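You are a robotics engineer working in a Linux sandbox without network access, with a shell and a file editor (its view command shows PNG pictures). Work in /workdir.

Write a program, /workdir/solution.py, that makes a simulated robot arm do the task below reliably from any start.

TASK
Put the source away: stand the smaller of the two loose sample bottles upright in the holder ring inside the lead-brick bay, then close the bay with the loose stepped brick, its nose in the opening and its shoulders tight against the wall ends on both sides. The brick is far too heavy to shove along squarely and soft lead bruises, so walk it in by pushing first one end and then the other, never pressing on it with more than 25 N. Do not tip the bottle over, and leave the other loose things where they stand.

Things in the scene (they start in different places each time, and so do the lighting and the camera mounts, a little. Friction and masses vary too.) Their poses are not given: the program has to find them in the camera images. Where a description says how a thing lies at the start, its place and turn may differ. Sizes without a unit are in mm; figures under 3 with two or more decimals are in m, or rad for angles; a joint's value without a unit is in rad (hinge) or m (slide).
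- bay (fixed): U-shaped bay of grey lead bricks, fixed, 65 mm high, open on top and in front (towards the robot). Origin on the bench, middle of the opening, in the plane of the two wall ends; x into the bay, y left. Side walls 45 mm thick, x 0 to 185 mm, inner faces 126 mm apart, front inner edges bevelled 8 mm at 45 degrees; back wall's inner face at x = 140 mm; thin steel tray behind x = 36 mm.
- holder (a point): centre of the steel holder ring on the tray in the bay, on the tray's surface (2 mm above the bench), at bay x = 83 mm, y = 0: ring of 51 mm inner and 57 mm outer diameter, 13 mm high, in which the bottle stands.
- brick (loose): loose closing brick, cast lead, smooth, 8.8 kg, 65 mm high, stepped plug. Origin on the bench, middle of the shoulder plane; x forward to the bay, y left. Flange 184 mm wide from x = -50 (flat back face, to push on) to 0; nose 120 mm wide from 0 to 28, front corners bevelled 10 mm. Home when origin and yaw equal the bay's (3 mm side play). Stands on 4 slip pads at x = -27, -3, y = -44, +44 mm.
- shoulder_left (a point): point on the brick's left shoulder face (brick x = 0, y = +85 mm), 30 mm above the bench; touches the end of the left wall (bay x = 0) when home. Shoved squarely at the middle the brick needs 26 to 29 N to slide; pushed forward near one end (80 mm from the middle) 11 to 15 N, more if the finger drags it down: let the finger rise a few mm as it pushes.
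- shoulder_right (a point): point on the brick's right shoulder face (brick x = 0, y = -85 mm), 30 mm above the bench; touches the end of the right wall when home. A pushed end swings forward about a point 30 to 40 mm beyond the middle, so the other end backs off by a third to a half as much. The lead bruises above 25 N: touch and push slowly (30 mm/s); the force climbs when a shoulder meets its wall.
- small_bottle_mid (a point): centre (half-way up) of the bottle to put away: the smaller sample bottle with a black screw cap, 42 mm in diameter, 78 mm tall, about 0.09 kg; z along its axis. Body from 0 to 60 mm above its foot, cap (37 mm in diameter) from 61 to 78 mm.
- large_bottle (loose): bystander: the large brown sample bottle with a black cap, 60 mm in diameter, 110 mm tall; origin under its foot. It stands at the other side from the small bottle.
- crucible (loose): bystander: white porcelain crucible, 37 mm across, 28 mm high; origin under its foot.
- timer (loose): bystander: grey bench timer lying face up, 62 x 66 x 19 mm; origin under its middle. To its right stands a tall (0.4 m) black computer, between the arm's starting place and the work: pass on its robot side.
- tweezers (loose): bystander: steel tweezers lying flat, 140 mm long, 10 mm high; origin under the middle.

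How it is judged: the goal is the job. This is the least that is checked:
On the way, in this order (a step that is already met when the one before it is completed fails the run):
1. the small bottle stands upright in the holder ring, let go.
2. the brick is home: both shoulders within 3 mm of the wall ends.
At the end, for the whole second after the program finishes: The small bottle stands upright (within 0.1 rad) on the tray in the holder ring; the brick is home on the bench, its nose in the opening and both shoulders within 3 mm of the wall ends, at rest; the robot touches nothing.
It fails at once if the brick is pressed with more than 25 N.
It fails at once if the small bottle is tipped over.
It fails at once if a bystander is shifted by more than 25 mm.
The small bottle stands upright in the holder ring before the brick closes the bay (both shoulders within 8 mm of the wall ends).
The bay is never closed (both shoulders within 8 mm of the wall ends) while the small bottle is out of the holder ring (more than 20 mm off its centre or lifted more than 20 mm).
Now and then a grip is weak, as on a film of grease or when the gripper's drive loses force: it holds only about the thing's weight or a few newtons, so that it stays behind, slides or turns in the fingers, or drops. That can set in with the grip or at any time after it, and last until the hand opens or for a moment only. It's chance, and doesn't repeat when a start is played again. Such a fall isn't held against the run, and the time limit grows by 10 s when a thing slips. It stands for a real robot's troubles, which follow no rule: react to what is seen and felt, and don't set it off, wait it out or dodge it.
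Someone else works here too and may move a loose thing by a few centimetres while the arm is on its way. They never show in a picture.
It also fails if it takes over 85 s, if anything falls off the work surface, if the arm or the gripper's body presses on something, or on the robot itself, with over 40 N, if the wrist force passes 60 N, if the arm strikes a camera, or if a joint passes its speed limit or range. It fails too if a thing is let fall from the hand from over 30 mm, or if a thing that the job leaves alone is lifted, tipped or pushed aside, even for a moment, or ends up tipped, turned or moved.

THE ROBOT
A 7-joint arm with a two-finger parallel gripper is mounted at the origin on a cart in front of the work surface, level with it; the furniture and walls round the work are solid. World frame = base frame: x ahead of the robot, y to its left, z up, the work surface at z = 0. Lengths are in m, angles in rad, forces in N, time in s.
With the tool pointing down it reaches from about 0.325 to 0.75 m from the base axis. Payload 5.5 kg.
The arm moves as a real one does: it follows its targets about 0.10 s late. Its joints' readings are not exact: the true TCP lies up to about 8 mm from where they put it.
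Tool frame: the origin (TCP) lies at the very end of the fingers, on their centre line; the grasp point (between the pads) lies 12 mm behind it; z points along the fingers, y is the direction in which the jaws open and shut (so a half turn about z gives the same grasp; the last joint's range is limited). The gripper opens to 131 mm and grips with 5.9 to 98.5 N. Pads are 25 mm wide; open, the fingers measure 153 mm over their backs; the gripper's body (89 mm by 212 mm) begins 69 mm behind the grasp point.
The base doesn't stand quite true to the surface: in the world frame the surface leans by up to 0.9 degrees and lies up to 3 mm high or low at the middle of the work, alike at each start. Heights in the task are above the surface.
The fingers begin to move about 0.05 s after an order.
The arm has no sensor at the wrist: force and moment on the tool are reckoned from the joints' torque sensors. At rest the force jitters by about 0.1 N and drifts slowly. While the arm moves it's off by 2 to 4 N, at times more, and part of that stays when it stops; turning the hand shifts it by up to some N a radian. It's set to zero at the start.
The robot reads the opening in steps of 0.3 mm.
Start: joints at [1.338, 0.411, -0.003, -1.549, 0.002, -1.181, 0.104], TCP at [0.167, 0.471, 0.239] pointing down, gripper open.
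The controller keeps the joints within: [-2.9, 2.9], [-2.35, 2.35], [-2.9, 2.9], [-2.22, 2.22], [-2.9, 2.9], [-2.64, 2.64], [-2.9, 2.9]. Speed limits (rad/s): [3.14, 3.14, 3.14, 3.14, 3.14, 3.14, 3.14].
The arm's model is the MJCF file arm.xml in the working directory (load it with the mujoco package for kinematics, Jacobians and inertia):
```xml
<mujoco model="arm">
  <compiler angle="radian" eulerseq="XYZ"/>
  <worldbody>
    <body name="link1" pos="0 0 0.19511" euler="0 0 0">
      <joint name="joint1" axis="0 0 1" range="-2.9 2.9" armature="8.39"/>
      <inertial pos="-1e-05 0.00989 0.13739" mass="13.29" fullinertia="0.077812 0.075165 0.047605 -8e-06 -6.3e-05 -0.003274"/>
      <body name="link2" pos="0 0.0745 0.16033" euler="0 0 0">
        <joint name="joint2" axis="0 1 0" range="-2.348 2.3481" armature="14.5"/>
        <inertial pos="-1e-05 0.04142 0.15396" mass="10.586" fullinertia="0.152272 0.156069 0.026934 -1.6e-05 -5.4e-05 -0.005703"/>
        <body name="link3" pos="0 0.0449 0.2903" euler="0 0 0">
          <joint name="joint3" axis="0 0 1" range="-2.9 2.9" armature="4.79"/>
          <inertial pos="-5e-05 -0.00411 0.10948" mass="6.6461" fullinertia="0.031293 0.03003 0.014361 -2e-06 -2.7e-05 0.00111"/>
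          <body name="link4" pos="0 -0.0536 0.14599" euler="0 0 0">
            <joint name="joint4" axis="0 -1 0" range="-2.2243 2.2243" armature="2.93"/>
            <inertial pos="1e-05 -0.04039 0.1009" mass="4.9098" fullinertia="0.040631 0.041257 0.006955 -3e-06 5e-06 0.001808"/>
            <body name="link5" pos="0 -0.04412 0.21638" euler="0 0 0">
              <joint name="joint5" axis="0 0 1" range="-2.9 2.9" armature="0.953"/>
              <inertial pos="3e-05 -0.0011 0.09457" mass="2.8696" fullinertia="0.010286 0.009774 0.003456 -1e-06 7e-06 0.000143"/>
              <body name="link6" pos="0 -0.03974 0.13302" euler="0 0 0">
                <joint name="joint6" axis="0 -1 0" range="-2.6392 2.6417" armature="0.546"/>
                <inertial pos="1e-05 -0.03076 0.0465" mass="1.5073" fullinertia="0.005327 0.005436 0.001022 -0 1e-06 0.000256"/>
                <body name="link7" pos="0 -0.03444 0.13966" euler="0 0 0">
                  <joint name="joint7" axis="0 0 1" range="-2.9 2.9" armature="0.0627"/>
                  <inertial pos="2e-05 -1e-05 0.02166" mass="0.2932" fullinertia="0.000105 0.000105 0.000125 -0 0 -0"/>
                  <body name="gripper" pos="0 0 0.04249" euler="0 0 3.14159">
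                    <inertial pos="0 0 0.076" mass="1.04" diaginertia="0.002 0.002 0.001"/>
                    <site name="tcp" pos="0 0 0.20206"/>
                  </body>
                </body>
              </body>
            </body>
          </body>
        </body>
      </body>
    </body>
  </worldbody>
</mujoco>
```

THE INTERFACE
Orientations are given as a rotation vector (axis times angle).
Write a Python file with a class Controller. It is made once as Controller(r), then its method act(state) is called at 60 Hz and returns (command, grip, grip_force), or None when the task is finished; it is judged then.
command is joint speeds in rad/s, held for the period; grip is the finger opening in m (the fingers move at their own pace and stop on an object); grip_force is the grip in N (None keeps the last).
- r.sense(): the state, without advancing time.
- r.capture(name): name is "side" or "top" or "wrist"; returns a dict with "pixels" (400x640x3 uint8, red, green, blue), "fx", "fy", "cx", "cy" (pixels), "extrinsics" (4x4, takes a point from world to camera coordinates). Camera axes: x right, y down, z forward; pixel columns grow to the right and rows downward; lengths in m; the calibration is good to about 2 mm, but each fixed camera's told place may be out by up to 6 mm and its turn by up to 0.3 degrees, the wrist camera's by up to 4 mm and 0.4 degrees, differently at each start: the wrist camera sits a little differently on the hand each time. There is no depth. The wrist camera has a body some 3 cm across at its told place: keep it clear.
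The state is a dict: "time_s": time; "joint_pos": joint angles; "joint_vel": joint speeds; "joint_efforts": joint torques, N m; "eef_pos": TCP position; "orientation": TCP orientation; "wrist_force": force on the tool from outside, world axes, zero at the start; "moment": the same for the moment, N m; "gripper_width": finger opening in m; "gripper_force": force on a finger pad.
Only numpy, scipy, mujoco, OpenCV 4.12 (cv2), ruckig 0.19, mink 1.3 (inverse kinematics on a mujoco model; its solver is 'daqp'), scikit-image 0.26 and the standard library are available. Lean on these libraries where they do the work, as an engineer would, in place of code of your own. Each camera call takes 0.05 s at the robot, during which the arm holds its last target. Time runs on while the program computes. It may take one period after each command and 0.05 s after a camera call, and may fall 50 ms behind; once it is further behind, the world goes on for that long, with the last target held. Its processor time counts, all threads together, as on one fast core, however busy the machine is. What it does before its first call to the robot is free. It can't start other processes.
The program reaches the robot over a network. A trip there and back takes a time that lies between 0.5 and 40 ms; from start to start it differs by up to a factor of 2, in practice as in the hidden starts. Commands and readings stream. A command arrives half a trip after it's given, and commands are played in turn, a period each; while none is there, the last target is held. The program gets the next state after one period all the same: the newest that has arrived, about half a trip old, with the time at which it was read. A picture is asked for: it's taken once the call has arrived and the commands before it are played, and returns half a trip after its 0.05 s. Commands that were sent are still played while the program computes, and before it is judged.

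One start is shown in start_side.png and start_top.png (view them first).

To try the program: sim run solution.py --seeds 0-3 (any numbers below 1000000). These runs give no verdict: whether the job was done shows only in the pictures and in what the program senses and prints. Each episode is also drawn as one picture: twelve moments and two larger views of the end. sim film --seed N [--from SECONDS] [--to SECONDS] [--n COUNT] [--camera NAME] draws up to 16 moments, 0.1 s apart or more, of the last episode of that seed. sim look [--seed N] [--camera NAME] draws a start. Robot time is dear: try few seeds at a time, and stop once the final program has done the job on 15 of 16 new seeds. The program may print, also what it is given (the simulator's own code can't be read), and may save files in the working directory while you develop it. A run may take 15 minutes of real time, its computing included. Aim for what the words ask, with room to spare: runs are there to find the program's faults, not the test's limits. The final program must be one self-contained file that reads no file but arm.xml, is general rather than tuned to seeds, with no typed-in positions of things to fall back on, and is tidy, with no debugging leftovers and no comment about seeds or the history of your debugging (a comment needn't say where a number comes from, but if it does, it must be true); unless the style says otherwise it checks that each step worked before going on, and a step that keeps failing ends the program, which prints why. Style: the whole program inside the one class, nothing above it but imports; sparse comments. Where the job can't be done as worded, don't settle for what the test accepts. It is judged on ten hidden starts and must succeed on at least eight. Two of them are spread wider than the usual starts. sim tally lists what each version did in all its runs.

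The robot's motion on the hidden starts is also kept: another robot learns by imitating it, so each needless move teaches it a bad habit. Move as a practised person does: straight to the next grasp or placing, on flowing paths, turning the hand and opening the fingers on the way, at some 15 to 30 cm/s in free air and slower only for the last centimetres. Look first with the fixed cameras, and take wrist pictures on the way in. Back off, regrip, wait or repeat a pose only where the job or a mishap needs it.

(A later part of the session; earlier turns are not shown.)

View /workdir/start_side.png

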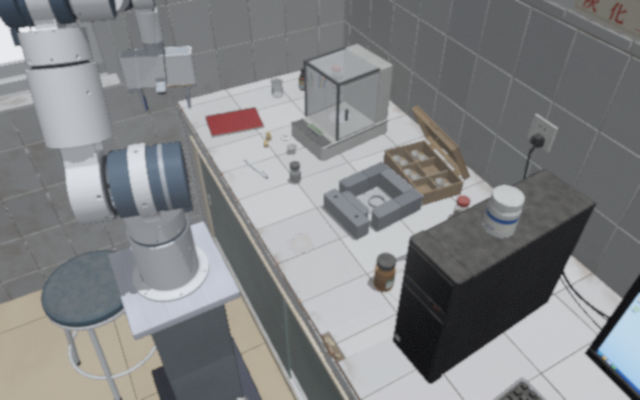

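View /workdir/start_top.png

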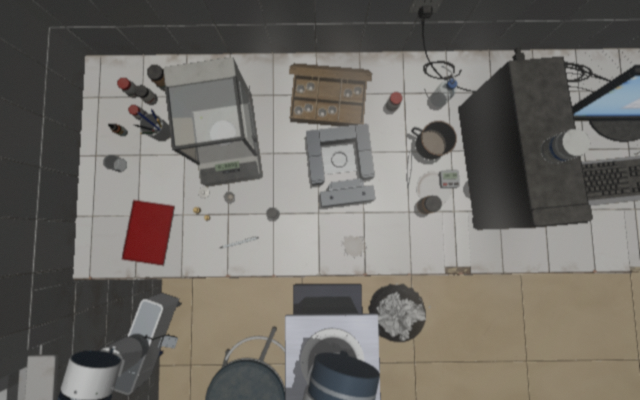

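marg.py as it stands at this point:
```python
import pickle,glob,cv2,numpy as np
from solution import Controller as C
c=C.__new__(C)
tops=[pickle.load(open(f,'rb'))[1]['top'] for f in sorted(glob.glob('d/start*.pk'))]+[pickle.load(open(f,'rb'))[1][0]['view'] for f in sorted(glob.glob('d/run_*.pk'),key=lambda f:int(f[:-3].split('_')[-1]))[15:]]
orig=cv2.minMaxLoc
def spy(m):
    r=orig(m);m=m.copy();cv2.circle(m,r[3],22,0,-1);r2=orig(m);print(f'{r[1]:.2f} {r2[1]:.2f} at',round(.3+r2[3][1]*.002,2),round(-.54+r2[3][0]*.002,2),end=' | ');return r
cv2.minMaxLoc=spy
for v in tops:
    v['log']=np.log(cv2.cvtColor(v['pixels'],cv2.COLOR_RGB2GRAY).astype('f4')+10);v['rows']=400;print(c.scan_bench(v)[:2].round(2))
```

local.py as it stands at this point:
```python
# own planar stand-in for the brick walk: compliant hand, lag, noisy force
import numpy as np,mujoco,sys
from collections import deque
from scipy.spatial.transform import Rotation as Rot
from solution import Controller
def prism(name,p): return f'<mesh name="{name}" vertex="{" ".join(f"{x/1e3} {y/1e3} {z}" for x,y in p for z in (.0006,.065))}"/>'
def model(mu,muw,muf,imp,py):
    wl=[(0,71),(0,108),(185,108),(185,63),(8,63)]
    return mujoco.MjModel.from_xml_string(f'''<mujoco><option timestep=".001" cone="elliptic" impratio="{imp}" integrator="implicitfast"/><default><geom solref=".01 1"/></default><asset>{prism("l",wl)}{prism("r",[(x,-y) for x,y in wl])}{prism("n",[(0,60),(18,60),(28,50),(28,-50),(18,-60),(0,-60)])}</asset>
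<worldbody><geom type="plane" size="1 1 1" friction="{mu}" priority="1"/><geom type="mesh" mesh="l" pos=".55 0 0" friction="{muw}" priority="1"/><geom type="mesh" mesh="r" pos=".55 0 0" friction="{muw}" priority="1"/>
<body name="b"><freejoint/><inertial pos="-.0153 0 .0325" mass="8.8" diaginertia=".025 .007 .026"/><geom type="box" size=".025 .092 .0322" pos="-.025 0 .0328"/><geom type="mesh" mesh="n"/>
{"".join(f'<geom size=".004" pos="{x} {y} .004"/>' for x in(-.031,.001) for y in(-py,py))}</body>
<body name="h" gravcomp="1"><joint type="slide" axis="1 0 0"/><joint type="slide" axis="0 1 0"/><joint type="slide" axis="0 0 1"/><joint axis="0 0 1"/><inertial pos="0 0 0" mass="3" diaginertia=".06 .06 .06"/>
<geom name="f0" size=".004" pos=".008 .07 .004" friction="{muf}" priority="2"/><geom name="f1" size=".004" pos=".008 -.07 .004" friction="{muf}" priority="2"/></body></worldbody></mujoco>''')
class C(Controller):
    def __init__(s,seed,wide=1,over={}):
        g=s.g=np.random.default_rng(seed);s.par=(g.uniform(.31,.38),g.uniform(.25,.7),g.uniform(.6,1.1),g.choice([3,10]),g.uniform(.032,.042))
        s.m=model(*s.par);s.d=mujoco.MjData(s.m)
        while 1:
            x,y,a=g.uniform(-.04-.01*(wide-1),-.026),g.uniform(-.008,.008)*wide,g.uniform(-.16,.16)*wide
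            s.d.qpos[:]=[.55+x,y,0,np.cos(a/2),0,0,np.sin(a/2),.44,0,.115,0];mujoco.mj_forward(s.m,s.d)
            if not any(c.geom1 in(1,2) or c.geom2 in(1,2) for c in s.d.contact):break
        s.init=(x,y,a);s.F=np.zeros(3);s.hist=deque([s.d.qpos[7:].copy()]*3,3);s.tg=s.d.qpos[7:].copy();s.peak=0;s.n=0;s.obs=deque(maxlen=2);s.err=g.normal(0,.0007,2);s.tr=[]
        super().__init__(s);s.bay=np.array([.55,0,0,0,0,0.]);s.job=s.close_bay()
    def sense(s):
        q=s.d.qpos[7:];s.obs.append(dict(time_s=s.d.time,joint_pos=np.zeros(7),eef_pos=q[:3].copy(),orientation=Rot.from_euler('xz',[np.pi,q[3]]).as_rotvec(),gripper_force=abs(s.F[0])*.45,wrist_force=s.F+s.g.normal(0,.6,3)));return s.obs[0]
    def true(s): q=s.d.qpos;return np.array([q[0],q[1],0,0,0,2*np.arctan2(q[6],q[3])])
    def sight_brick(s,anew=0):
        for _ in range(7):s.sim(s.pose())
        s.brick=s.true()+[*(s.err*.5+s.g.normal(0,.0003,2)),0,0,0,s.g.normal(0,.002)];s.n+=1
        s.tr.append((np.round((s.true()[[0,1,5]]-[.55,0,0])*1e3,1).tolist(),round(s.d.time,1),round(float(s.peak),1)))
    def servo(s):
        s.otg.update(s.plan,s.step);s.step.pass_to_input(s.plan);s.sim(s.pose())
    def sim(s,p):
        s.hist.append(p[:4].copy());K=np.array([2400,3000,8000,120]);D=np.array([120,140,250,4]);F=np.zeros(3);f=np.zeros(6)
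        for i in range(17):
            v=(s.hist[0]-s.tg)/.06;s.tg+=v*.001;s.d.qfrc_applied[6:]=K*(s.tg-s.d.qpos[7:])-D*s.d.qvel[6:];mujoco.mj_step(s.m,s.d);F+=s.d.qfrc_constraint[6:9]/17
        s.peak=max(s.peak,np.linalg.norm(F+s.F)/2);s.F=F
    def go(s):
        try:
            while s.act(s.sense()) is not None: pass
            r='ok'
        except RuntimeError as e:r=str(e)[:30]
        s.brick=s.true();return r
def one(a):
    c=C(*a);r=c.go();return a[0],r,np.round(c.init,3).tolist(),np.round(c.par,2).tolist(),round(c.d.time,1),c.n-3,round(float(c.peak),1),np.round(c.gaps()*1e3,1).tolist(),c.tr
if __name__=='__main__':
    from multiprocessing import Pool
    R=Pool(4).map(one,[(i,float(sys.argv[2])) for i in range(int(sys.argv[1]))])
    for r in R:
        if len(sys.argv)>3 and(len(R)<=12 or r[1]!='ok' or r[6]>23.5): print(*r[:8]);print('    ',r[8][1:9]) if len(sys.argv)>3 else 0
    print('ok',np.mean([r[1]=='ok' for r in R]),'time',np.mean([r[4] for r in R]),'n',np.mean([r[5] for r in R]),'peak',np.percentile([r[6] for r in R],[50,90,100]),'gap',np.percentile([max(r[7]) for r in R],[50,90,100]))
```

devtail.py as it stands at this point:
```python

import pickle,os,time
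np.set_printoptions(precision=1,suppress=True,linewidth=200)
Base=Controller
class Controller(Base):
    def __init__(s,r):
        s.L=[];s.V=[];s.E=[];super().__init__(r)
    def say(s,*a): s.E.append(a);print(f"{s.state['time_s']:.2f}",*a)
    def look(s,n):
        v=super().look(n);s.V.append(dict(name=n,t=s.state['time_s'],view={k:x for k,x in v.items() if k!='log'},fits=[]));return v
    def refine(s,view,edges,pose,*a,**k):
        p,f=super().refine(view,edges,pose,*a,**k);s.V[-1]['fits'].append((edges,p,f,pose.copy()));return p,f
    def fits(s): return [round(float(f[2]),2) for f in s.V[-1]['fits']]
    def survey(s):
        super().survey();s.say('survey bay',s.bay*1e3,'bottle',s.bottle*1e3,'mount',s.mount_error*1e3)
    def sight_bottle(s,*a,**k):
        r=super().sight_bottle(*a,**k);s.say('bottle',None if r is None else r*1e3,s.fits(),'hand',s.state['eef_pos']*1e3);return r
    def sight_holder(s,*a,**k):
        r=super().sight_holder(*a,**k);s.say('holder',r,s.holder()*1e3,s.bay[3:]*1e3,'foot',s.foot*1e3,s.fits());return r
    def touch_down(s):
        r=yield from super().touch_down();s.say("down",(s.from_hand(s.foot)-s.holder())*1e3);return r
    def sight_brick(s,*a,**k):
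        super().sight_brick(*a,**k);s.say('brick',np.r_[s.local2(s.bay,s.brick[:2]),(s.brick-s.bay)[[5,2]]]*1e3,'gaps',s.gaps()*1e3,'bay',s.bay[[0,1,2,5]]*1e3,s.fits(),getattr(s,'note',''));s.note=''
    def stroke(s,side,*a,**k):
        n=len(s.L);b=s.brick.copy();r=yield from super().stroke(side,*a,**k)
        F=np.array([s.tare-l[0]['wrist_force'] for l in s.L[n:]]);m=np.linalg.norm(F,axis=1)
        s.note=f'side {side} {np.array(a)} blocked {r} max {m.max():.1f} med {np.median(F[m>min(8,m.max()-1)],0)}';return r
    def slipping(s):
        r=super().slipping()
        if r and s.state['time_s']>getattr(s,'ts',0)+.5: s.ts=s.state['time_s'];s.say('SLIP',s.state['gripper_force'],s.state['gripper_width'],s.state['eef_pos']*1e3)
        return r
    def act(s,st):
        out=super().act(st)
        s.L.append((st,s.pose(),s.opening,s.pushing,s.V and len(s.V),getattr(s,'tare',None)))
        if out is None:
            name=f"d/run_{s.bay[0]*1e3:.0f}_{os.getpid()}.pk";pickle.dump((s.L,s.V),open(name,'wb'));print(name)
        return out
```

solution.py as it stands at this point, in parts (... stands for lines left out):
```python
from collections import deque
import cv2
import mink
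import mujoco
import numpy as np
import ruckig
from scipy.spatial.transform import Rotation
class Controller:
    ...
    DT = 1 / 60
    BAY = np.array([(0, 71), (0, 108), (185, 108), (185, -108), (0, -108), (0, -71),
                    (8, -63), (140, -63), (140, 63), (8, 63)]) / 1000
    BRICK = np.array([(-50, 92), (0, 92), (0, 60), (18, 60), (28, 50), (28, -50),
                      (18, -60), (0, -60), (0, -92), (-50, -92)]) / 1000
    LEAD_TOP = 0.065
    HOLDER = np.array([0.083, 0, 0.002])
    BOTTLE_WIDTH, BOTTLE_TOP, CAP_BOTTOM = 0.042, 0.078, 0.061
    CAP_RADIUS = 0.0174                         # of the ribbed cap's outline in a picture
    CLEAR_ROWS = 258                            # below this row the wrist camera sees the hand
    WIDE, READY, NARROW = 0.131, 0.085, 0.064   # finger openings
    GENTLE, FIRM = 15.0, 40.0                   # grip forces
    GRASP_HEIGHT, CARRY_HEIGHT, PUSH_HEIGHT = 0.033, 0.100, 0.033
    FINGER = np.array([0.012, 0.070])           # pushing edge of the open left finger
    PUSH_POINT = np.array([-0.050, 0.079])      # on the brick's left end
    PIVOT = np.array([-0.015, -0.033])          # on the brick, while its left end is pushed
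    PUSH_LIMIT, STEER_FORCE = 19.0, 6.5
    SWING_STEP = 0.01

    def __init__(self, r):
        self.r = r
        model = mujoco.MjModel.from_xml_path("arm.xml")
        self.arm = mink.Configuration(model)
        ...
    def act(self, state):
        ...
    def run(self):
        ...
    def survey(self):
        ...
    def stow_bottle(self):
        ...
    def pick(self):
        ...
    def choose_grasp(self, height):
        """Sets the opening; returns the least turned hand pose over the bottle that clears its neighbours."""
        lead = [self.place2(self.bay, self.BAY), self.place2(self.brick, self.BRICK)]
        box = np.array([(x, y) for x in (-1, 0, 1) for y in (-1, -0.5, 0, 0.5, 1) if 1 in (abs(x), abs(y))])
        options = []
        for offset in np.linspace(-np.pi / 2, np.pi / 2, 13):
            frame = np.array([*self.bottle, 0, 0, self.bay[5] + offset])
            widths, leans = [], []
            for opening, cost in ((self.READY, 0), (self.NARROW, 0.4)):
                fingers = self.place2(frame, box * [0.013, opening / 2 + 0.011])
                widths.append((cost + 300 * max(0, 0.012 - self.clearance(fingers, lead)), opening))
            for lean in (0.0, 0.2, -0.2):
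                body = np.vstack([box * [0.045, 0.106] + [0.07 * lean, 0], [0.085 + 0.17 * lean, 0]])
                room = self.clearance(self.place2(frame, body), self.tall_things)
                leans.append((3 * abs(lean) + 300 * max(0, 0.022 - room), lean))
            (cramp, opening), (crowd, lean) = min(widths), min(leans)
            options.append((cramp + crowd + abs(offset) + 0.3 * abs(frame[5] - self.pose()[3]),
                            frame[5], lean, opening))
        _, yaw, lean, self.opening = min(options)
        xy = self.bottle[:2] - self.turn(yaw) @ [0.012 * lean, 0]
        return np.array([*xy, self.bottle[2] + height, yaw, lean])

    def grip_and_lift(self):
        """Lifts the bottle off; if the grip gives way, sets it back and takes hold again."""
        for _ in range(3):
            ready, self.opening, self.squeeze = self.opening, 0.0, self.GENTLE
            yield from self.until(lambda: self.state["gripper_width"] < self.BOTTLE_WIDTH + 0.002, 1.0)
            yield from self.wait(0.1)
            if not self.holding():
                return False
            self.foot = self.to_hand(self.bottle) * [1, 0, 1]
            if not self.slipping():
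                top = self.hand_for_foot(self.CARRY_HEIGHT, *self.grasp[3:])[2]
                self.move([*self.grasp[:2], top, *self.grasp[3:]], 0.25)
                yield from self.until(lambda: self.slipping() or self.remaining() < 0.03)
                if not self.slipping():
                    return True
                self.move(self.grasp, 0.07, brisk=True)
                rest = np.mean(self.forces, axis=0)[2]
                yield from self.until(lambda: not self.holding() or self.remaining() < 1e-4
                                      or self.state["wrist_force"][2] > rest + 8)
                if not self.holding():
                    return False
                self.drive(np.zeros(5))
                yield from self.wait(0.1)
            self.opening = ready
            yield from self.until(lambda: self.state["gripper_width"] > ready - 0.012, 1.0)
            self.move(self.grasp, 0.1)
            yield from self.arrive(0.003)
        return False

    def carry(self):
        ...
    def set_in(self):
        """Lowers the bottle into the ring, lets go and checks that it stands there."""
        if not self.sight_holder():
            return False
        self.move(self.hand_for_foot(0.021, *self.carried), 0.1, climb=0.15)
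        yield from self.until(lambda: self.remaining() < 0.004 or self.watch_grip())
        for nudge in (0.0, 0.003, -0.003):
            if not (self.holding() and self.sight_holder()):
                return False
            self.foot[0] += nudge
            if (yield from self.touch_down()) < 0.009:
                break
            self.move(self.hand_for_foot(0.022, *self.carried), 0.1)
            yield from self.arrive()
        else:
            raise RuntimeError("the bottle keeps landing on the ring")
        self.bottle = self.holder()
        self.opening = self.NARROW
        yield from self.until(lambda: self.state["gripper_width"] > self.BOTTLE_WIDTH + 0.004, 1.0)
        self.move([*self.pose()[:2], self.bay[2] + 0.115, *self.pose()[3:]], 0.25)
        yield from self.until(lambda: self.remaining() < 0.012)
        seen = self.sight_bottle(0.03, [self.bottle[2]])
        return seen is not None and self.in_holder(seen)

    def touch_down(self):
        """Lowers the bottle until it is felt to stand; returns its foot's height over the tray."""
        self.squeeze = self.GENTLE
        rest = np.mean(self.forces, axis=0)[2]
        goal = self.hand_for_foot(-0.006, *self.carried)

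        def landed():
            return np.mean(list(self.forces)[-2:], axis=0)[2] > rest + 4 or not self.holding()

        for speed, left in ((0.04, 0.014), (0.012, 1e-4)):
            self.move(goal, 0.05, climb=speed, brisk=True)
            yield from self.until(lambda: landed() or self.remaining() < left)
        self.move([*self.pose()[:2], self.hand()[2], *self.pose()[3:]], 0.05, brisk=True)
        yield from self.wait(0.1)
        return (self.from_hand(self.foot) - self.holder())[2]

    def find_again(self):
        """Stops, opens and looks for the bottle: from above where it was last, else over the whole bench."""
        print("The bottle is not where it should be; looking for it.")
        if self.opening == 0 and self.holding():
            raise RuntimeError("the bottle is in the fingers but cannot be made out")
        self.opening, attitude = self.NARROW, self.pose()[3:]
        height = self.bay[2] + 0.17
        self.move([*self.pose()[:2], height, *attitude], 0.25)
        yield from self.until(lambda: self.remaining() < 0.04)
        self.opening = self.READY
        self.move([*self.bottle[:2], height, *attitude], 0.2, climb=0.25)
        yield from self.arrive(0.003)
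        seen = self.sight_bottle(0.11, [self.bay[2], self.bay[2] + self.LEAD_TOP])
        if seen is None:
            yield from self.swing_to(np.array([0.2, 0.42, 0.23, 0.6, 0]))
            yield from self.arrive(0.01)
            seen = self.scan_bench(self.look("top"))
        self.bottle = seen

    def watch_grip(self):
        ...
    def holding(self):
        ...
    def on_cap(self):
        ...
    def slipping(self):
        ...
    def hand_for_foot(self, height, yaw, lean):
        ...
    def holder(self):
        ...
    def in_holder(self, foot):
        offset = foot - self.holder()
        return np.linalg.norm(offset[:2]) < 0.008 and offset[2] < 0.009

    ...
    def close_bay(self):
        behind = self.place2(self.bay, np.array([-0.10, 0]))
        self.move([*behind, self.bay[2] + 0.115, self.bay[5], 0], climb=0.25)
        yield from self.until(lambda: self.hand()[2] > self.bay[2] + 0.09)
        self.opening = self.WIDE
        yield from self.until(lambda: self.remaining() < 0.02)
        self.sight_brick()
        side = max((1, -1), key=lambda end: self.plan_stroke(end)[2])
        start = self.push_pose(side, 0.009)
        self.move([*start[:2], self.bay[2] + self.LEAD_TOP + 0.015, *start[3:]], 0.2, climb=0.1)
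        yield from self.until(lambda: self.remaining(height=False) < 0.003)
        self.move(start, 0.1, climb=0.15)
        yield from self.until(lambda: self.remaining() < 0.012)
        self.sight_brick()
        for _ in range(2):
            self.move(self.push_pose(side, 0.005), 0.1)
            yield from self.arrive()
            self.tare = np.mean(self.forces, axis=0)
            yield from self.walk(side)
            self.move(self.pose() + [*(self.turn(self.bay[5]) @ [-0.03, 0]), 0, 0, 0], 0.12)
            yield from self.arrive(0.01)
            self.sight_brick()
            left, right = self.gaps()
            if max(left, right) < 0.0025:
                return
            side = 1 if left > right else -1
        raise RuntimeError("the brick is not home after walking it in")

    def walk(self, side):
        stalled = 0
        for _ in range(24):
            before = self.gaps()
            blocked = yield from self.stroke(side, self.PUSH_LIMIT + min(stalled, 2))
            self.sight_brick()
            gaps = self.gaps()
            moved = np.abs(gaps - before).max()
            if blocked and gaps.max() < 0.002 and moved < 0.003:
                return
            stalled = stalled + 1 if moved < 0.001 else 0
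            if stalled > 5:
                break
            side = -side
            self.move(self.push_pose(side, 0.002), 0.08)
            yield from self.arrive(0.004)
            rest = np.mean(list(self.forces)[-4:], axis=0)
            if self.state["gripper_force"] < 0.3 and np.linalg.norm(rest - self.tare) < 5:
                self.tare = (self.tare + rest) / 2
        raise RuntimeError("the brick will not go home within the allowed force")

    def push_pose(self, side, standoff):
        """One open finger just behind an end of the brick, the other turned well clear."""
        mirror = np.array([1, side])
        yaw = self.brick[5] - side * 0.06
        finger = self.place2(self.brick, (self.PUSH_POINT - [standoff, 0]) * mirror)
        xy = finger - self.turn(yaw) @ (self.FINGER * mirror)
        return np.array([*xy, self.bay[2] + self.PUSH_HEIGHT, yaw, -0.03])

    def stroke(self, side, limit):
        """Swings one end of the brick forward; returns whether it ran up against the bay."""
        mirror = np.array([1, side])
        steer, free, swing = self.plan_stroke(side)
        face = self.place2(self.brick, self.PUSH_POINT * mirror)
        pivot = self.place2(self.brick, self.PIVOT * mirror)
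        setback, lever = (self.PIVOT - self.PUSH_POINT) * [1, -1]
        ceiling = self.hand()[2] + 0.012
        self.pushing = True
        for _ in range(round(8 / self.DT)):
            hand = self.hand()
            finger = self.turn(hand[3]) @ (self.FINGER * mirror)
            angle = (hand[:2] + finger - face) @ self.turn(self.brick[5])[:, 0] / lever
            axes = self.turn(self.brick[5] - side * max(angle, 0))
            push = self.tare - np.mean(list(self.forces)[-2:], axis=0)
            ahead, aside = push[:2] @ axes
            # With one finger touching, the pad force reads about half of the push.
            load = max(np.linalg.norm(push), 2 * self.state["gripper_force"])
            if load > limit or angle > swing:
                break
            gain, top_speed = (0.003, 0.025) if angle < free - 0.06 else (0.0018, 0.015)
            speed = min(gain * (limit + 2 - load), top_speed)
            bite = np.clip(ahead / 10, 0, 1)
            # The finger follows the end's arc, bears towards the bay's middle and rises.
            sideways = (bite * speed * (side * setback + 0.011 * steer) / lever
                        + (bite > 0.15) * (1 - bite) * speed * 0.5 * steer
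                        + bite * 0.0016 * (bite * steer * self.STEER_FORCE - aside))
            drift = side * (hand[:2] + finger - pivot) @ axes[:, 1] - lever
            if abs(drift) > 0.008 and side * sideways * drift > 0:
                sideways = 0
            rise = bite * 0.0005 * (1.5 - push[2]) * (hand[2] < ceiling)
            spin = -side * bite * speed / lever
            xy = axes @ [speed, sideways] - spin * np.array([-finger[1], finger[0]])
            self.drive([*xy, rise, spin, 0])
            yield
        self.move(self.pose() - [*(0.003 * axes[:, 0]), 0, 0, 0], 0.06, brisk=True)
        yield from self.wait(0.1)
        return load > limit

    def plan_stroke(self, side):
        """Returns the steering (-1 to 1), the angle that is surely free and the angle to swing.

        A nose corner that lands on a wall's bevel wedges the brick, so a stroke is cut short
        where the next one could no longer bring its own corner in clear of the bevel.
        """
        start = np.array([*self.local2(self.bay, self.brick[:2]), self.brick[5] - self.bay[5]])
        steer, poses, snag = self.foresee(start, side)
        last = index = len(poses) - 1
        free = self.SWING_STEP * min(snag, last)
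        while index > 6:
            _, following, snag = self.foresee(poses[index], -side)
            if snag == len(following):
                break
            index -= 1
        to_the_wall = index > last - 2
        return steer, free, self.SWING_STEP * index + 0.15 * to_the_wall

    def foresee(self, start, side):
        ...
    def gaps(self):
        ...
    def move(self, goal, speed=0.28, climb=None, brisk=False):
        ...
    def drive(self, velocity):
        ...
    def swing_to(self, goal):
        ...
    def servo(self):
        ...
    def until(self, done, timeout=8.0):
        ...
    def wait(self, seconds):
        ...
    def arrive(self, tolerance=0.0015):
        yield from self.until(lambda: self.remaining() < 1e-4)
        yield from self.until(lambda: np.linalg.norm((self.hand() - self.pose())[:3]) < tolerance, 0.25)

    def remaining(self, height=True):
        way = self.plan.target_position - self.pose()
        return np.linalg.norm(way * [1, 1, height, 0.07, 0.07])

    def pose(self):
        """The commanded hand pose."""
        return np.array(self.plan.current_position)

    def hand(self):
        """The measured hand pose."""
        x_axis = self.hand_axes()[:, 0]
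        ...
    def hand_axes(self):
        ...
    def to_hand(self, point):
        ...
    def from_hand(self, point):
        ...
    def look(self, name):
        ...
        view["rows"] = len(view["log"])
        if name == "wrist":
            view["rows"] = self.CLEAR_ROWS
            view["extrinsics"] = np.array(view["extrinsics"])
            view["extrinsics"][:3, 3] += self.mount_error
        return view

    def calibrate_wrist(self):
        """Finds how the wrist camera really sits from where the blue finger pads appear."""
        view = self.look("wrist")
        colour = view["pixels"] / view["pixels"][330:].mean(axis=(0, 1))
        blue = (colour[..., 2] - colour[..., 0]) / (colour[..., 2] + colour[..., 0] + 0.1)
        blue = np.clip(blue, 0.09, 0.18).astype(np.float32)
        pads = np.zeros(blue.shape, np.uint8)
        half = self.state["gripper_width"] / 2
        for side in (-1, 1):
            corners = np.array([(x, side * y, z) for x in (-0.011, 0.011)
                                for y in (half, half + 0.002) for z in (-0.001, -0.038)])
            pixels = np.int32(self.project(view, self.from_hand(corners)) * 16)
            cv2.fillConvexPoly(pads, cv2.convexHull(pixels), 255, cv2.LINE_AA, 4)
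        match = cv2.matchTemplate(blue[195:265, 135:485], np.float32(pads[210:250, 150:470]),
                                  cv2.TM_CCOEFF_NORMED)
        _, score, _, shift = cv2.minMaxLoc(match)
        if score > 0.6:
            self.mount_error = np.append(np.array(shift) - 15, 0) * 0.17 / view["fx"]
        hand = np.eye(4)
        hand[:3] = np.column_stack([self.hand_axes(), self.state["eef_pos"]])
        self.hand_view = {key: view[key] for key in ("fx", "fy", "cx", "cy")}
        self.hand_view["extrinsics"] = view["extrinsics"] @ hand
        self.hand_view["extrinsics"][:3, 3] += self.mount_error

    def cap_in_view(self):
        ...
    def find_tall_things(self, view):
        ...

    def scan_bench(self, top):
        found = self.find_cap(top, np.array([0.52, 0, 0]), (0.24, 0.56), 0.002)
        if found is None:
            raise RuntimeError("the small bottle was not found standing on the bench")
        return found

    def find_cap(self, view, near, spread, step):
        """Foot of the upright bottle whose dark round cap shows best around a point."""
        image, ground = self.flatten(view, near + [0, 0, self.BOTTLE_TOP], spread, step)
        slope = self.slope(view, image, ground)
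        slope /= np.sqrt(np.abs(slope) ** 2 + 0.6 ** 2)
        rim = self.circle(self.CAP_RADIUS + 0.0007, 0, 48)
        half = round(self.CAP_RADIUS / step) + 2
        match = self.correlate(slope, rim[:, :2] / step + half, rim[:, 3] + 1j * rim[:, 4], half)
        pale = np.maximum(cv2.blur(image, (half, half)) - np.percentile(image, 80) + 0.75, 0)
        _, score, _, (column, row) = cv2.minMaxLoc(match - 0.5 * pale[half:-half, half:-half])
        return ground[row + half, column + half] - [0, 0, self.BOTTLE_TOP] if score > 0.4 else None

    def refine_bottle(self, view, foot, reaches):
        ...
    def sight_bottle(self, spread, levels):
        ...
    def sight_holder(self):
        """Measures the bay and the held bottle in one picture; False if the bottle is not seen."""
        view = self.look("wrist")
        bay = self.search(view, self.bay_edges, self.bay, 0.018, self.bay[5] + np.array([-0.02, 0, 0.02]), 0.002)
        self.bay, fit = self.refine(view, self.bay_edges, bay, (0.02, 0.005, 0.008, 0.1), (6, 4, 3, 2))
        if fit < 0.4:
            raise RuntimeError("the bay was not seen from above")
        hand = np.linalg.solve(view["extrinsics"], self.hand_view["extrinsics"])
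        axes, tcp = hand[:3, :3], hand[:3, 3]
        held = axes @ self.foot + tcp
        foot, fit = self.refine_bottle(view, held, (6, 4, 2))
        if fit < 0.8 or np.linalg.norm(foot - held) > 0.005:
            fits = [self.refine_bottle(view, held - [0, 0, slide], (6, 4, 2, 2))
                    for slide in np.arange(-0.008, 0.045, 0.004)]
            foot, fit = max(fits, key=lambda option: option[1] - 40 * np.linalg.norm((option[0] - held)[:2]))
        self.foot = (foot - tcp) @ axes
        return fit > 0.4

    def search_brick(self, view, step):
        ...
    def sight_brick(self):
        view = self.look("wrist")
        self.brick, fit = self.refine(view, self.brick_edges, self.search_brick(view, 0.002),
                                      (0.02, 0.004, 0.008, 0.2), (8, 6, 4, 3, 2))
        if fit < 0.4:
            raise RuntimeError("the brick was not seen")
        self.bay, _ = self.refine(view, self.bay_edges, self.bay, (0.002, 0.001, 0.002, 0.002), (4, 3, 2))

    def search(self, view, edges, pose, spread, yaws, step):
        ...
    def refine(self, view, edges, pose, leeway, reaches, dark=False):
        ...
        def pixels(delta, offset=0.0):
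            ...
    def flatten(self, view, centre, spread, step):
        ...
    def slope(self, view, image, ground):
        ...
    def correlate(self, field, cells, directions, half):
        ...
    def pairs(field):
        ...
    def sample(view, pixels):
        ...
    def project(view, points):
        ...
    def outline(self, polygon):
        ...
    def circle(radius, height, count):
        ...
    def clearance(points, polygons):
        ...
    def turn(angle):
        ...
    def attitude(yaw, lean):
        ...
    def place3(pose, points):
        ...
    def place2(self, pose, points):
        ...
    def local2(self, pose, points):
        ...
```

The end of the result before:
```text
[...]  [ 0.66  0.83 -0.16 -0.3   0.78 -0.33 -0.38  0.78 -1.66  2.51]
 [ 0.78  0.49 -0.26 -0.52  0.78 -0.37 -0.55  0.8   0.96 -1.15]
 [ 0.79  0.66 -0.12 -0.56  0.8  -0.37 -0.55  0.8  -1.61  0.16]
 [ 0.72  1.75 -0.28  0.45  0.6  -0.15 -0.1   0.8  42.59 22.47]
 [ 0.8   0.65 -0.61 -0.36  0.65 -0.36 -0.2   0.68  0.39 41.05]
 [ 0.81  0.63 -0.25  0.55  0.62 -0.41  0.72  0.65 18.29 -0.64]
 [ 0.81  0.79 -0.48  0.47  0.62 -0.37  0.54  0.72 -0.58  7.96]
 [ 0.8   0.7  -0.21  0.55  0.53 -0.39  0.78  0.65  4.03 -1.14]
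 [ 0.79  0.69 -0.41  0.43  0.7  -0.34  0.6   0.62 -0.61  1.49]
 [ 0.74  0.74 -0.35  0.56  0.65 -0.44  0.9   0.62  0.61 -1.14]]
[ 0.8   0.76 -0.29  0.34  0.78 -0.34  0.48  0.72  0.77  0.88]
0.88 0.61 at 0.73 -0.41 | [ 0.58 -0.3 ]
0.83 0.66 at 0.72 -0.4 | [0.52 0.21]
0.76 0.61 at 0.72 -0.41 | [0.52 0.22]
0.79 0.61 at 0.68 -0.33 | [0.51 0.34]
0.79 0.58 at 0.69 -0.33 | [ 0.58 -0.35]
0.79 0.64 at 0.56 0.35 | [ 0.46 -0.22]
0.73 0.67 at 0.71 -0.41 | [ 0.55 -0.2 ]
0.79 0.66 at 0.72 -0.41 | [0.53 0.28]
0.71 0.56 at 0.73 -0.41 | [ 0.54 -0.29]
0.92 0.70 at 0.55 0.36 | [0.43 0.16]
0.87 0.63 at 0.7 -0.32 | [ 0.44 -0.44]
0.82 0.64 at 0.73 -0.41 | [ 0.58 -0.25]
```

```bash
cd /workdir; export OMP_NUM_THREADS=1; cat > marg2.py <<'E'
import pickle,glob,cv2,numpy as np
from solution import Controller as C
from skimage.feature import peak_local_max
np.set_printoptions(precision=2,suppress=True,linewidth=200)
c=C.__new__(C)
for i in range(12):
    v=pickle.load(open(f'd/start{i}.pk','rb'))[1]['top']
    v['log']=np.log(cv2.cvtColor(v['pixels'],cv2.COLOR_RGB2GRAY).astype('f4')+10);v['rows']=400
    step=.002;im,g=c.flatten(v,np.array([.52,0,.078]),(.24,.56),step);sl=c.slope(v,im,g);sl/=np.sqrt(abs(sl)**2+.36)
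    rim=c.circle(.0181,0,48);h=11
    ms=np.array([c.correlate(sl,r[:,:2]/step+h,r[:,3]+1j*r[:,4],h) for r in np.split(rim,6)]);m=ms.mean(0)
    d=im-np.percentile(im,80)
    print(i,[ (g[a+h,b+h,:2].round(2).tolist(),np.round([m[a,b],ms[:,a,b].min(),d[a+h-4:a+h+5,b+h-4:b+h+5].mean(),d[a+h-4:a+h+5,b+h-4:b+h+5].max()],2).astype(float).round(2).tolist()) for a,b in peak_local_max(m,14,num_peaks=4)])
E
python marg2.py
```

```text
0 [([0.58, -0.3], [0.88, 0.8, -0.89, -0.85]), ([0.56, 0.36], [0.66, 0.38, -0.4, -0.31]), ([0.7, -0.31], [0.61, 0.26, -1.68, -0.95]), ([0.49, 0.26], [0.55, 0.23, -1.01, -0.62])]
1 [([0.52, 0.21], [0.83, 0.71, -0.87, -0.83]), ([0.54, 0.35], [0.74, 0.66, -0.4, -0.3]), ([0.52, -0.26], [0.6, 0.23, -1.25, -1.13]), ([0.69, -0.31], [0.58, 0.3, -1.87, -1.07])]
2 [([0.58, -0.35], [0.79, 0.65, -0.89, -0.85]), ([0.56, 0.33], [0.59, 0.03, -0.65, -0.32]), ([0.69, -0.33], [0.58, 0.3, -1.76, -0.96]), ([0.51, 0.44], [0.54, 0.38, -0.63, -0.15])]
3 [([0.46, -0.22], [0.79, 0.53, -0.91, -0.88]), ([0.57, 0.35], [0.77, 0.7, -0.46, -0.35]), ([0.71, 0.25], [0.55, 0.06, -1.08, -0.66]), ([0.45, -0.49], [0.54, 0.05, -2.17, -2.08])]
4 [([0.57, 0.36], [0.75, 0.42, -0.39, -0.24]), ([0.55, -0.2], [0.73, 0.22, -0.81, -0.75]), ([0.7, -0.31], [0.66, 0.34, -2.12, -1.28]), ([0.45, -0.49], [0.62, 0.18, -2.41, -2.0])]
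5 [([0.53, 0.28], [0.79, 0.55, -0.81, -0.77]), ([0.54, 0.37], [0.74, 0.66, -0.34, -0.22]), ([0.52, -0.29], [0.64, 0.14, -1.28, -1.12]), ([0.68, -0.32], [0.62, 0.32, -1.98, -0.9])]
6 [([0.54, -0.29], [0.74, 0.52, -0.68, -0.65]), ([0.53, 0.34], [0.69, 0.51, -0.35, -0.22]), ([0.71, 0.25], [0.53, 0.03, -0.86, -0.61]), ([0.69, -0.33], [0.53, 0.18, -1.13, -0.8])]
7 [([0.43, 0.16], [0.92, 0.9, -0.89, -0.86]), ([0.56, 0.37], [0.83, 0.73, -0.46, -0.33]), ([0.51, -0.27], [0.67, 0.24, -1.51, -1.31]), ([0.7, -0.32], [0.65, 0.32, -2.12, -1.36])]
8 [([0.44, -0.44], [0.87, 0.82, -0.84, -0.79]), ([0.56, 0.36], [0.74, 0.61, -0.38, -0.24]), ([0.7, -0.32], [0.63, 0.32, -2.04, -1.24]), ([0.45, -0.49], [0.62, 0.18, -2.37, -2.29])]
9 [([0.58, -0.25], [0.82, 0.59, -0.89, -0.85]), ([0.55, 0.33], [0.75, 0.66, -0.44, -0.31]), ([0.71, -0.31], [0.64, 0.47, -2.1, -1.16]), ([0.46, -0.49], [0.6, 0.15, -2.43, -2.34])]
10 [([0.52, 0.22], [0.76, 0.5, -0.76, -0.74]), ([0.57, 0.35], [0.68, 0.61, -0.39, -0.3]), ([0.52, -0.3], [0.61, 0.27, -1.12, -1.01]), ([0.69, -0.32], [0.6, 0.22, -1.64, -1.0])]
11 [([0.51, 0.34], [0.79, 0.53, -0.87, -0.83]), ([0.53, 0.25], [0.64, 0.33, -0.67, -0.43]), ([0.68, -0.33], [0.61, 0.43, -1.89, -1.02]), ([0.49, -0.29], [0.61, 0.27, -1.21, -0.99])]
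```

```bash
cd /workdir; export OMP_NUM_THREADS=1; python - <<'E'
s=open('solution.py').read()
def rep(a,b):
    global s
    assert s.count(a)==1,(s.count(a),a);s=s.replace(a,b)
rep('(0.24, 0.56), 0.002)','(0.24, 0.56), 0.002, darkest=-1.05)')
rep('''    def find_cap(self, view, near, spread, step):
        """Foot of the upright bottle whose dark round cap shows best around a point."""''','''    def find_cap(self, view, near, spread, step, darkest=-np.inf):
        """Foot of the upright bottle whose round cap, suitably darker than the bench, shows best."""''')
rep('''        pale = np.maximum(cv2.blur(image, (half, half)) - np.percentile(image, 80) + 0.75, 0)
        _, score, _, (column, row) = cv2.minMaxLoc(match - 0.5 * pale[half:-half, half:-half])
''','''        shade = cv2.blur(image, (half - 2,) * 2)[half:-half, half:-half] - np.percentile(image, 80)
        off_shade = np.minimum(np.abs(shade - np.clip(shade, darkest, -0.7)), 0.35)
        _, score, _, (column, row) = cv2.minMaxLoc(match - 0.7 * off_shade)
''')
rep("leans.append((3 * abs(lean) + 300 * max(0, 0.022 - room), lean))","leans.append((3 * abs(lean) + abs(lean - self.pose()[4]) + 300 * max(0, 0.022 - room), lean))")
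# lift
rep('''            if not self.slipping():
                top = self.hand''','''            if not self.slipping():
                rest = self.force()[2]
                top = self.hand''')
rep('''                rest = np.mean(self.forces, axis=0)[2]
                yield from self.until(lambda: not self.holding() or self.remaining() < 1e-4
                                      or self.state["wrist_force"][2] > rest + 8)
''','''                yield from self.until(lambda: not self.holding() or self.remaining() < 1e-4
                                      or self.force(2)[2] > rest + 12)
''')
rep('''        if not self.sight_holder():
            return False
        self.move(self.hand_for_foot(0.021, *self.carried), 0.1, climb=0.15)
        yield from self.until(lambda: self.remaining() < 0.004 or self.watch_grip())
        for nudge in (0.0, 0.003, -0.003):
            if not (self.holding() and self.sight_holder()):
                return False
            self.foot[0] += nudge
            if (yield from self.touch_down()) < 0.009:
                break
            self.move(self.hand_for_foot(0.022, *self.carried), 0.1)
''','''        yield from self.must_see(self.sight_holder, "the bay")
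        self.squeeze = self.GENTLE
        self.move(self.hand_for_foot(0.024, *self.carried), 0.1, climb=0.15)
        yield from self.until(lambda: self.remaining() < 0.004 or not self.holding())
        for nudge in (0.0, 0.003, -0.003):
            if not self.holding():
                return False
            yield from self.must_see(self.sight_holder, "the bay")
            self.foot[0] += nudge
            if (yield from self.touch_down()) < self.SEATED:
                break
            self.move(self.hand_for_foot(0.024, *self.carried), 0.1)
''')
rep('''        self.squeeze = self.GENTLE
        rest = np.mean(self.forces, axis=0)[2]
''','''        rest = self.force()[2]
''')
rep("np.mean(list(self.forces)[-2:], axis=0)[2] > rest + 4","self.force(2)[2] > rest + 4.5")
rep("((0.04, 0.014), (0.012, 1e-4))","((0.04, 0.016), (0.014, 1e-4))")
rep('''        if self.opening == 0 and self.holding():
            raise RuntimeError("the bottle is in the fingers but cannot be made out")
''','')
rep("offset[2] < 0.009","offset[2] < self.SEATED")
rep("    CAP_RADIUS = 0.0174 ","    SEATED = 0.0105                             # a foot that stops higher over the tray is on the ring\n    CAP_RADIUS = 0.0174 ")
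rep('''        yield from self.until(lambda: self.remaining() < 0.02)
        self.sight_brick()''','''        yield from self.until(lambda: self.remaining() < 0.015)
        yield from self.must_see(self.sight_brick, "the brick")''')
s=s.replace("        self.sight_brick()\n",'        yield from self.must_see(self.sight_brick, "the brick")\n')
rep("self.tare = np.mean(self.forces, axis=0)","self.tare = self.force()")
rep("rest = np.mean(list(self.forces)[-4:], axis=0)","rest = self.force(4)")
rep("self.tare - np.mean(list(self.forces)[-2:], axis=0)","self.tare - self.force(2)")
rep("max(left, right) < 0.0025","max(left, right) < 0.002")
rep("self.stroke(side, self.PUSH_LIMIT + min(stalled, 2))","self.stroke(side, min(stalled, 2))")
rep('''    def stroke(self, side, limit):
        """Swings one end of the brick forward; returns whether it ran up against the bay."""''','''    def stroke(self, side, effort):
        """Swings one end of the brick forward; returns whether it ran up against the bay.

        The finger slows as the force builds. effort, from 0 to 2, pushes harder but more slowly.
        """''')
rep("steer, free, swing = self.plan_stroke(side)","steer, free, wall, swing = self.plan_stroke(side)")
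rep("self.plan_stroke(end)[2]","self.plan_stroke(end)[-1]")
rep('''            if load > limit or angle > swing:
                break
            gain, top_speed = (0.003, 0.025) if angle < free - 0.06 else (0.0018, 0.015)
            speed = min(gain * (limit + 2 - load), top_speed)
''','''            limit = (self.PUSH_LIMIT if angle < wall - 0.03 or effort else self.SEAT_LIMIT) + effort
            if load > limit or angle > swing:
                break
            if angle < free - 0.06 and not effort:
                speed = min(0.003 * (limit + 2 - load), 0.023)
            else:
                speed = min(0.0018 * (limit + 2 - load), 0.008 if effort and load > 8 else 0.014)
''')
rep("PUSH_LIMIT, STEER_FORCE = 19.0, 6.5","PUSH_LIMIT, SEAT_LIMIT, STEER_FORCE = 18.5, 17.0, 6.5")
rep('"""Returns the steering (-1 to 1), the angle that is surely free and the angle to swing.','"""Returns the steering (-1 to 1) and three angles: surely free, to the wall, and to swing.')
rep("return steer, free, self.SWING_STEP * index","return steer, free, self.SWING_STEP * last, self.SWING_STEP * index")
rep('''    def pose(self):
''','''    def force(self, samples=8):
        return np.mean(list(self.forces)[-samples:], axis=0)

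    def pose(self):
''')
rep('''    def calibrate_wrist(self):''','''    def must_see(self, sight, name):
        """Takes a sighting on the move, and once more at rest if the picture was no good."""
        if not sight():
            yield from self.arrive()
            yield from self.wait(0.2)
            if not sight():
                raise RuntimeError(f"{name} cannot be made out with the wrist camera")

    def calibrate_wrist(self):''')
rep('in one picture; False if the bottle is not seen."""','in one picture."""')
rep('''        self.bay, fit = self.refine(view, self.bay_edges, bay, (0.02, 0.005, 0.008, 0.1), (6, 4, 3, 2))
        if fit < 0.4:
            raise RuntimeError("the bay was not seen from above")
''','''        bay, fit = self.refine(view, self.bay_edges, bay, (0.02, 0.005, 0.008, 0.1), (6, 4, 3, 2))
        if fit < 0.45:
            return False
        self.bay = bay
''')
rep('''        self.foot = (foot - tcp) @ axes
        return fit > 0.4
''','''        if fit > 0.55:
            self.foot = (foot - tcp) @ axes
        return True
''')
rep('''        self.brick, fit = self.refine(view, self.brick_edges, self.search_brick(view, 0.002),
                                      (0.02, 0.004, 0.008, 0.2), (8, 6, 4, 3, 2))
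        if fit < 0.4:
            raise RuntimeError("the brick was not seen")
''','''        brick, fit = self.refine(view, self.brick_edges, self.search_brick(view, 0.002),
                                 (0.02, 0.004, 0.008, 0.2), (8, 6, 4, 3, 2))
        if fit < 0.4:
            return False
        self.brick = brick
''')
rep('''(0.002, 0.001, 0.002, 0.002), (4, 3, 2))
''','''(0.002, 0.001, 0.002, 0.002), (4, 3, 2))
        return True
''')
rep('''        seen = self.sight_bottle(0.03, [self.bottle[2]])
        return seen''','''        seen = self.sight_bottle(0.03, [self.bottle[2]])
        return seen''')
open('solution.py','w').write(s)
s=open('local.py').read()
s=s.replace("round(float(s.peak),1)))\n","round(float(s.peak),1)));return True\n");open('local.py','w').write(s)
s=open('devtail.py').read()
s=s.replace("        super().sight_brick(*a,**k);","        r=super().sight_brick(*a,**k);").replace("s.note=''\n","s.note='';return r\n");open('devtail.py','w').write(s)
E
python marg.py; python local.py 200 1; python local.py 200 1.5
cat > exp4tail.py <<'E'
Dev=Controller
class Controller(Dev):
    # emulated mishaps, development only: mode picked from the bay's place
    t0=None;fired=False
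    def close_bay(s): yield from s.wait(.1)
    def carry(s):
        if MODE!='lift' and s.t0 is None: s.t0=s.state['time_s']+DELAY
        return (yield from super().carry())
    def act(s,st):
        st=dict(st);t=st['time_s']
        if MODE=='lift' and s.t0 is None and s.opening==0 and hasattr(s,'grasp') and s.pose()[2]>s.grasp[2]+.004: s.t0=t
        on=s.t0 is not None and t>s.t0 and not s.fired
        if on and (s.opening>0 or t>s.t0+LEN): s.fired=True;on=False
        if on and MODE=='drop' and t>s.t0+.17: st['gripper_width']=.001
        out=super().act(st)
        if out is not None and on: out=(out[0],.0445,out[2])
        return out
E
mk(){ cat solution.py devtail.py > $1; echo "MODE='$2';DELAY=$3;LEN=$4" >> $1; cat exp4tail.py >> $1; }
mk e1.py lift 0 9; mk e2.py drop 0.55 9; mk e3.py slide 0.6 0.1
sim run e1.py --seeds 12; sim run e2.py --seeds 13; sim run e3.py --seeds 14
```

```text
0.88 0.55 at 0.48 0.25 | [ 0.58 -0.3 ]
0.83 0.54 at 0.7 0.26 | [0.52 0.21]
0.76 0.56 at 0.52 -0.3 | [0.52 0.22]
0.79 0.61 at 0.53 0.25 | [0.51 0.34]
0.79 0.56 at 0.56 0.33 | [ 0.58 -0.35]
0.79 0.60 at 0.56 0.35 | [ 0.46 -0.22]
0.73 0.54 at 0.56 0.36 | [ 0.55 -0.2 ]
0.79 0.52 at 0.7 0.25 | [0.53 0.28]
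0.73 0.53 at 0.71 0.25 | [ 0.54 -0.29]
0.92 0.66 at 0.55 0.36 | [0.43 0.16]
0.87 0.59 at 0.49 0.24 | [ 0.44 -0.44]
0.82 0.58 at 0.54 0.33 | [ 0.58 -0.25]
ok 1.0 time 18.03 n 7.105 peak [18.5 18.8 19.4] gap [0.9 1.3 1.8]
ok 0.98 time 19.648 n 7.87 peak [18.5 18.8 21.8] gap [ 0.9  1.4 21.2]
seed 12: ran (11.03 s, 0.08 s of it while the program computed)
  peaks (forces smoothed over 0.04 s; joint_speed as a share of its limit): {'wrist_N': 11.54, 'joint_speed': 0.19}
  printed:
    0.00 survey bay [547.1 -21.2   0.    0.   -0.1 -79.6] bottle [470. 208.   0.] mount [ 0.  -2.1  0. ]
    1.72 bottle [466.3 214.3   4.7] [0.88] hand [407.4 260.3 152.9]
    2.18 bottle [467.  215.    3.5] [0.98] hand [467.  211.8 123.1]
    3.63 SLIP 0.0 0.04176 [465.6 215.1  40.5]
    6.93 holder True [629.6 -22.8   3.9] [  4.3  -3.2 -84.8] foot [-2.1  0.3 31.2] [0.83, 0.96]
    7.65 holder True [629.9 -22.9   4.1] [  6.7  -3.6 -84.7] foot [-1.6  0.3 30.1] [0.79, 1.0]
    8.90 down [0.7 1.3 1.8]
    9.52 bottle [630.1 -21.4   4.4] [0.92] hand [628.9 -23.1  78.4]
    Done: the bottle is in the holder and the bay is closed.
    d/run_547_12332.pk
seed 12 drawn, picture: /workdir/pics/film_28_12.png
1 run
seed 13: ran (13.62 s, 0.08 s of it while the program computed)
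  peaks (forces smoothed over 0.04 s; joint_speed as a share of its limit): {'wrist_N': 19.55, 'joint_speed': 0.2}; upsets: ['small_bottle was moved 32 mm at 1.3 s']
  printed:
    0.00 survey bay [504.   54.8   0.2   0.1  -0.2 -59.7] bottle [558. 360.   0.] mount [ 2.1 -0.5  0. ]
    1.75 bottle [531.3 339.    6. ] [1.0] hand [475.3 378.6 153.1]
    2.42 bottle None [0.45] hand [547.6 339.6 105.7]
    2.83 bottle [532.2 339.3   5.8] [1.0] hand [533.  340.8  99.9]
    5.11 SLIP 0.8333675661301808 0.040896 [555.9 241.4 135.7]
    The bottle is not where it should be; looking for it.
    6.19 bottle [564.2 215.7   2.9] [0.93, 0.3] hand [557.8 226.1 169.8]
    6.19 bottle [564.4 215.8   4. ] [0.98] hand [557.8 226.1 169.8]
    7.10 bottle [564.5 215.8   4.2] [1.0] hand [564.7 214.9 129.8]
    9.49 holder True [581.4  54.9   3.6] [  1.3  -4.8 -62.1] foot [ 1.1  0.6 30.4] [0.85, 0.92]
    10.22 holder True [581.4  54.9   3.7] [  2.1  -6.8 -62.7] foot [ 1.1  0.7 29.5] [0.8, 0.96]
    11.44 down [0.8 0.6 2.9]
    12.07 bottle [582.2  55.8   4.5] [0.97] hand [577.5  55.8  76.7]
    Done: the bottle is in the holder and the bay is closed.
    d/run_499_12351.pk
seed 13 drawn, picture: /workdir/pics/film_29_13.png
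1 run
seed 14: stopped at 10.27 s: the arm or the gripper's body pressed on something with over 40 N (gripper body/arm wrist3 on balance_c5) (10.27 s, 0.09 s of it while the program computed)
  peaks (forces smoothed over 0.04 s; joint_speed as a share of its limit): {'wrist_N': 41.22, 'joint_speed': 0.58}
  printed:
    0.00 survey bay [609.3 -33.7  -0.    0.   -0.   87. ] bottle [522. 268.   0.] mount [0.5 1.6 0. ]
    1.74 bottle [521.  269.5   3.4] [0.92] hand [447.7 308.8 152.9]
    2.12 bottle [522.2 269.6   4.1] [0.98] hand [512.5 276.6 131.5]
    4.53 SLIP 0.0 0.04176 [579.8 169.4 138.2]
    The bottle is not where it should be; looking for it.
    5.62 bottle None [0.23, 0.42] hand [599.8 131.3 171.3]
    9.93 bottle None [0.18] hand [621.  189.3 143.7]
seed 14 drawn, picture: /workdir/pics/film_30_14.png
1 run
```

View /workdir/pics/film_30_14.png

```bash
cd /workdir; sim film --seed 14 --from 4.4 --to 5.9 --n 16 --camera wrist
```

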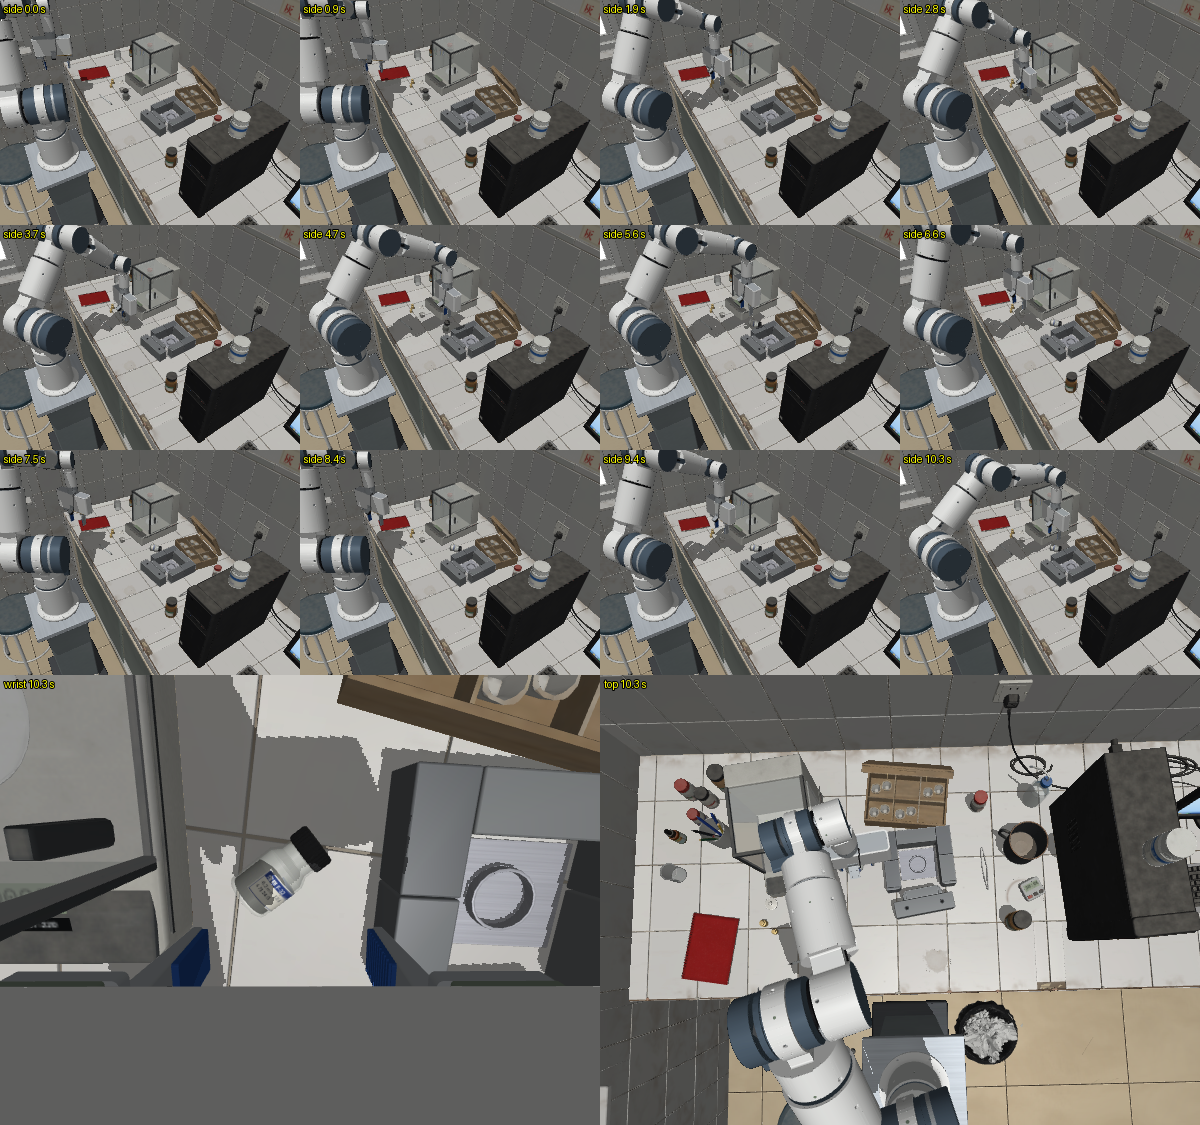

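```text
picture: /workdir/pics/part_0_14.png
```

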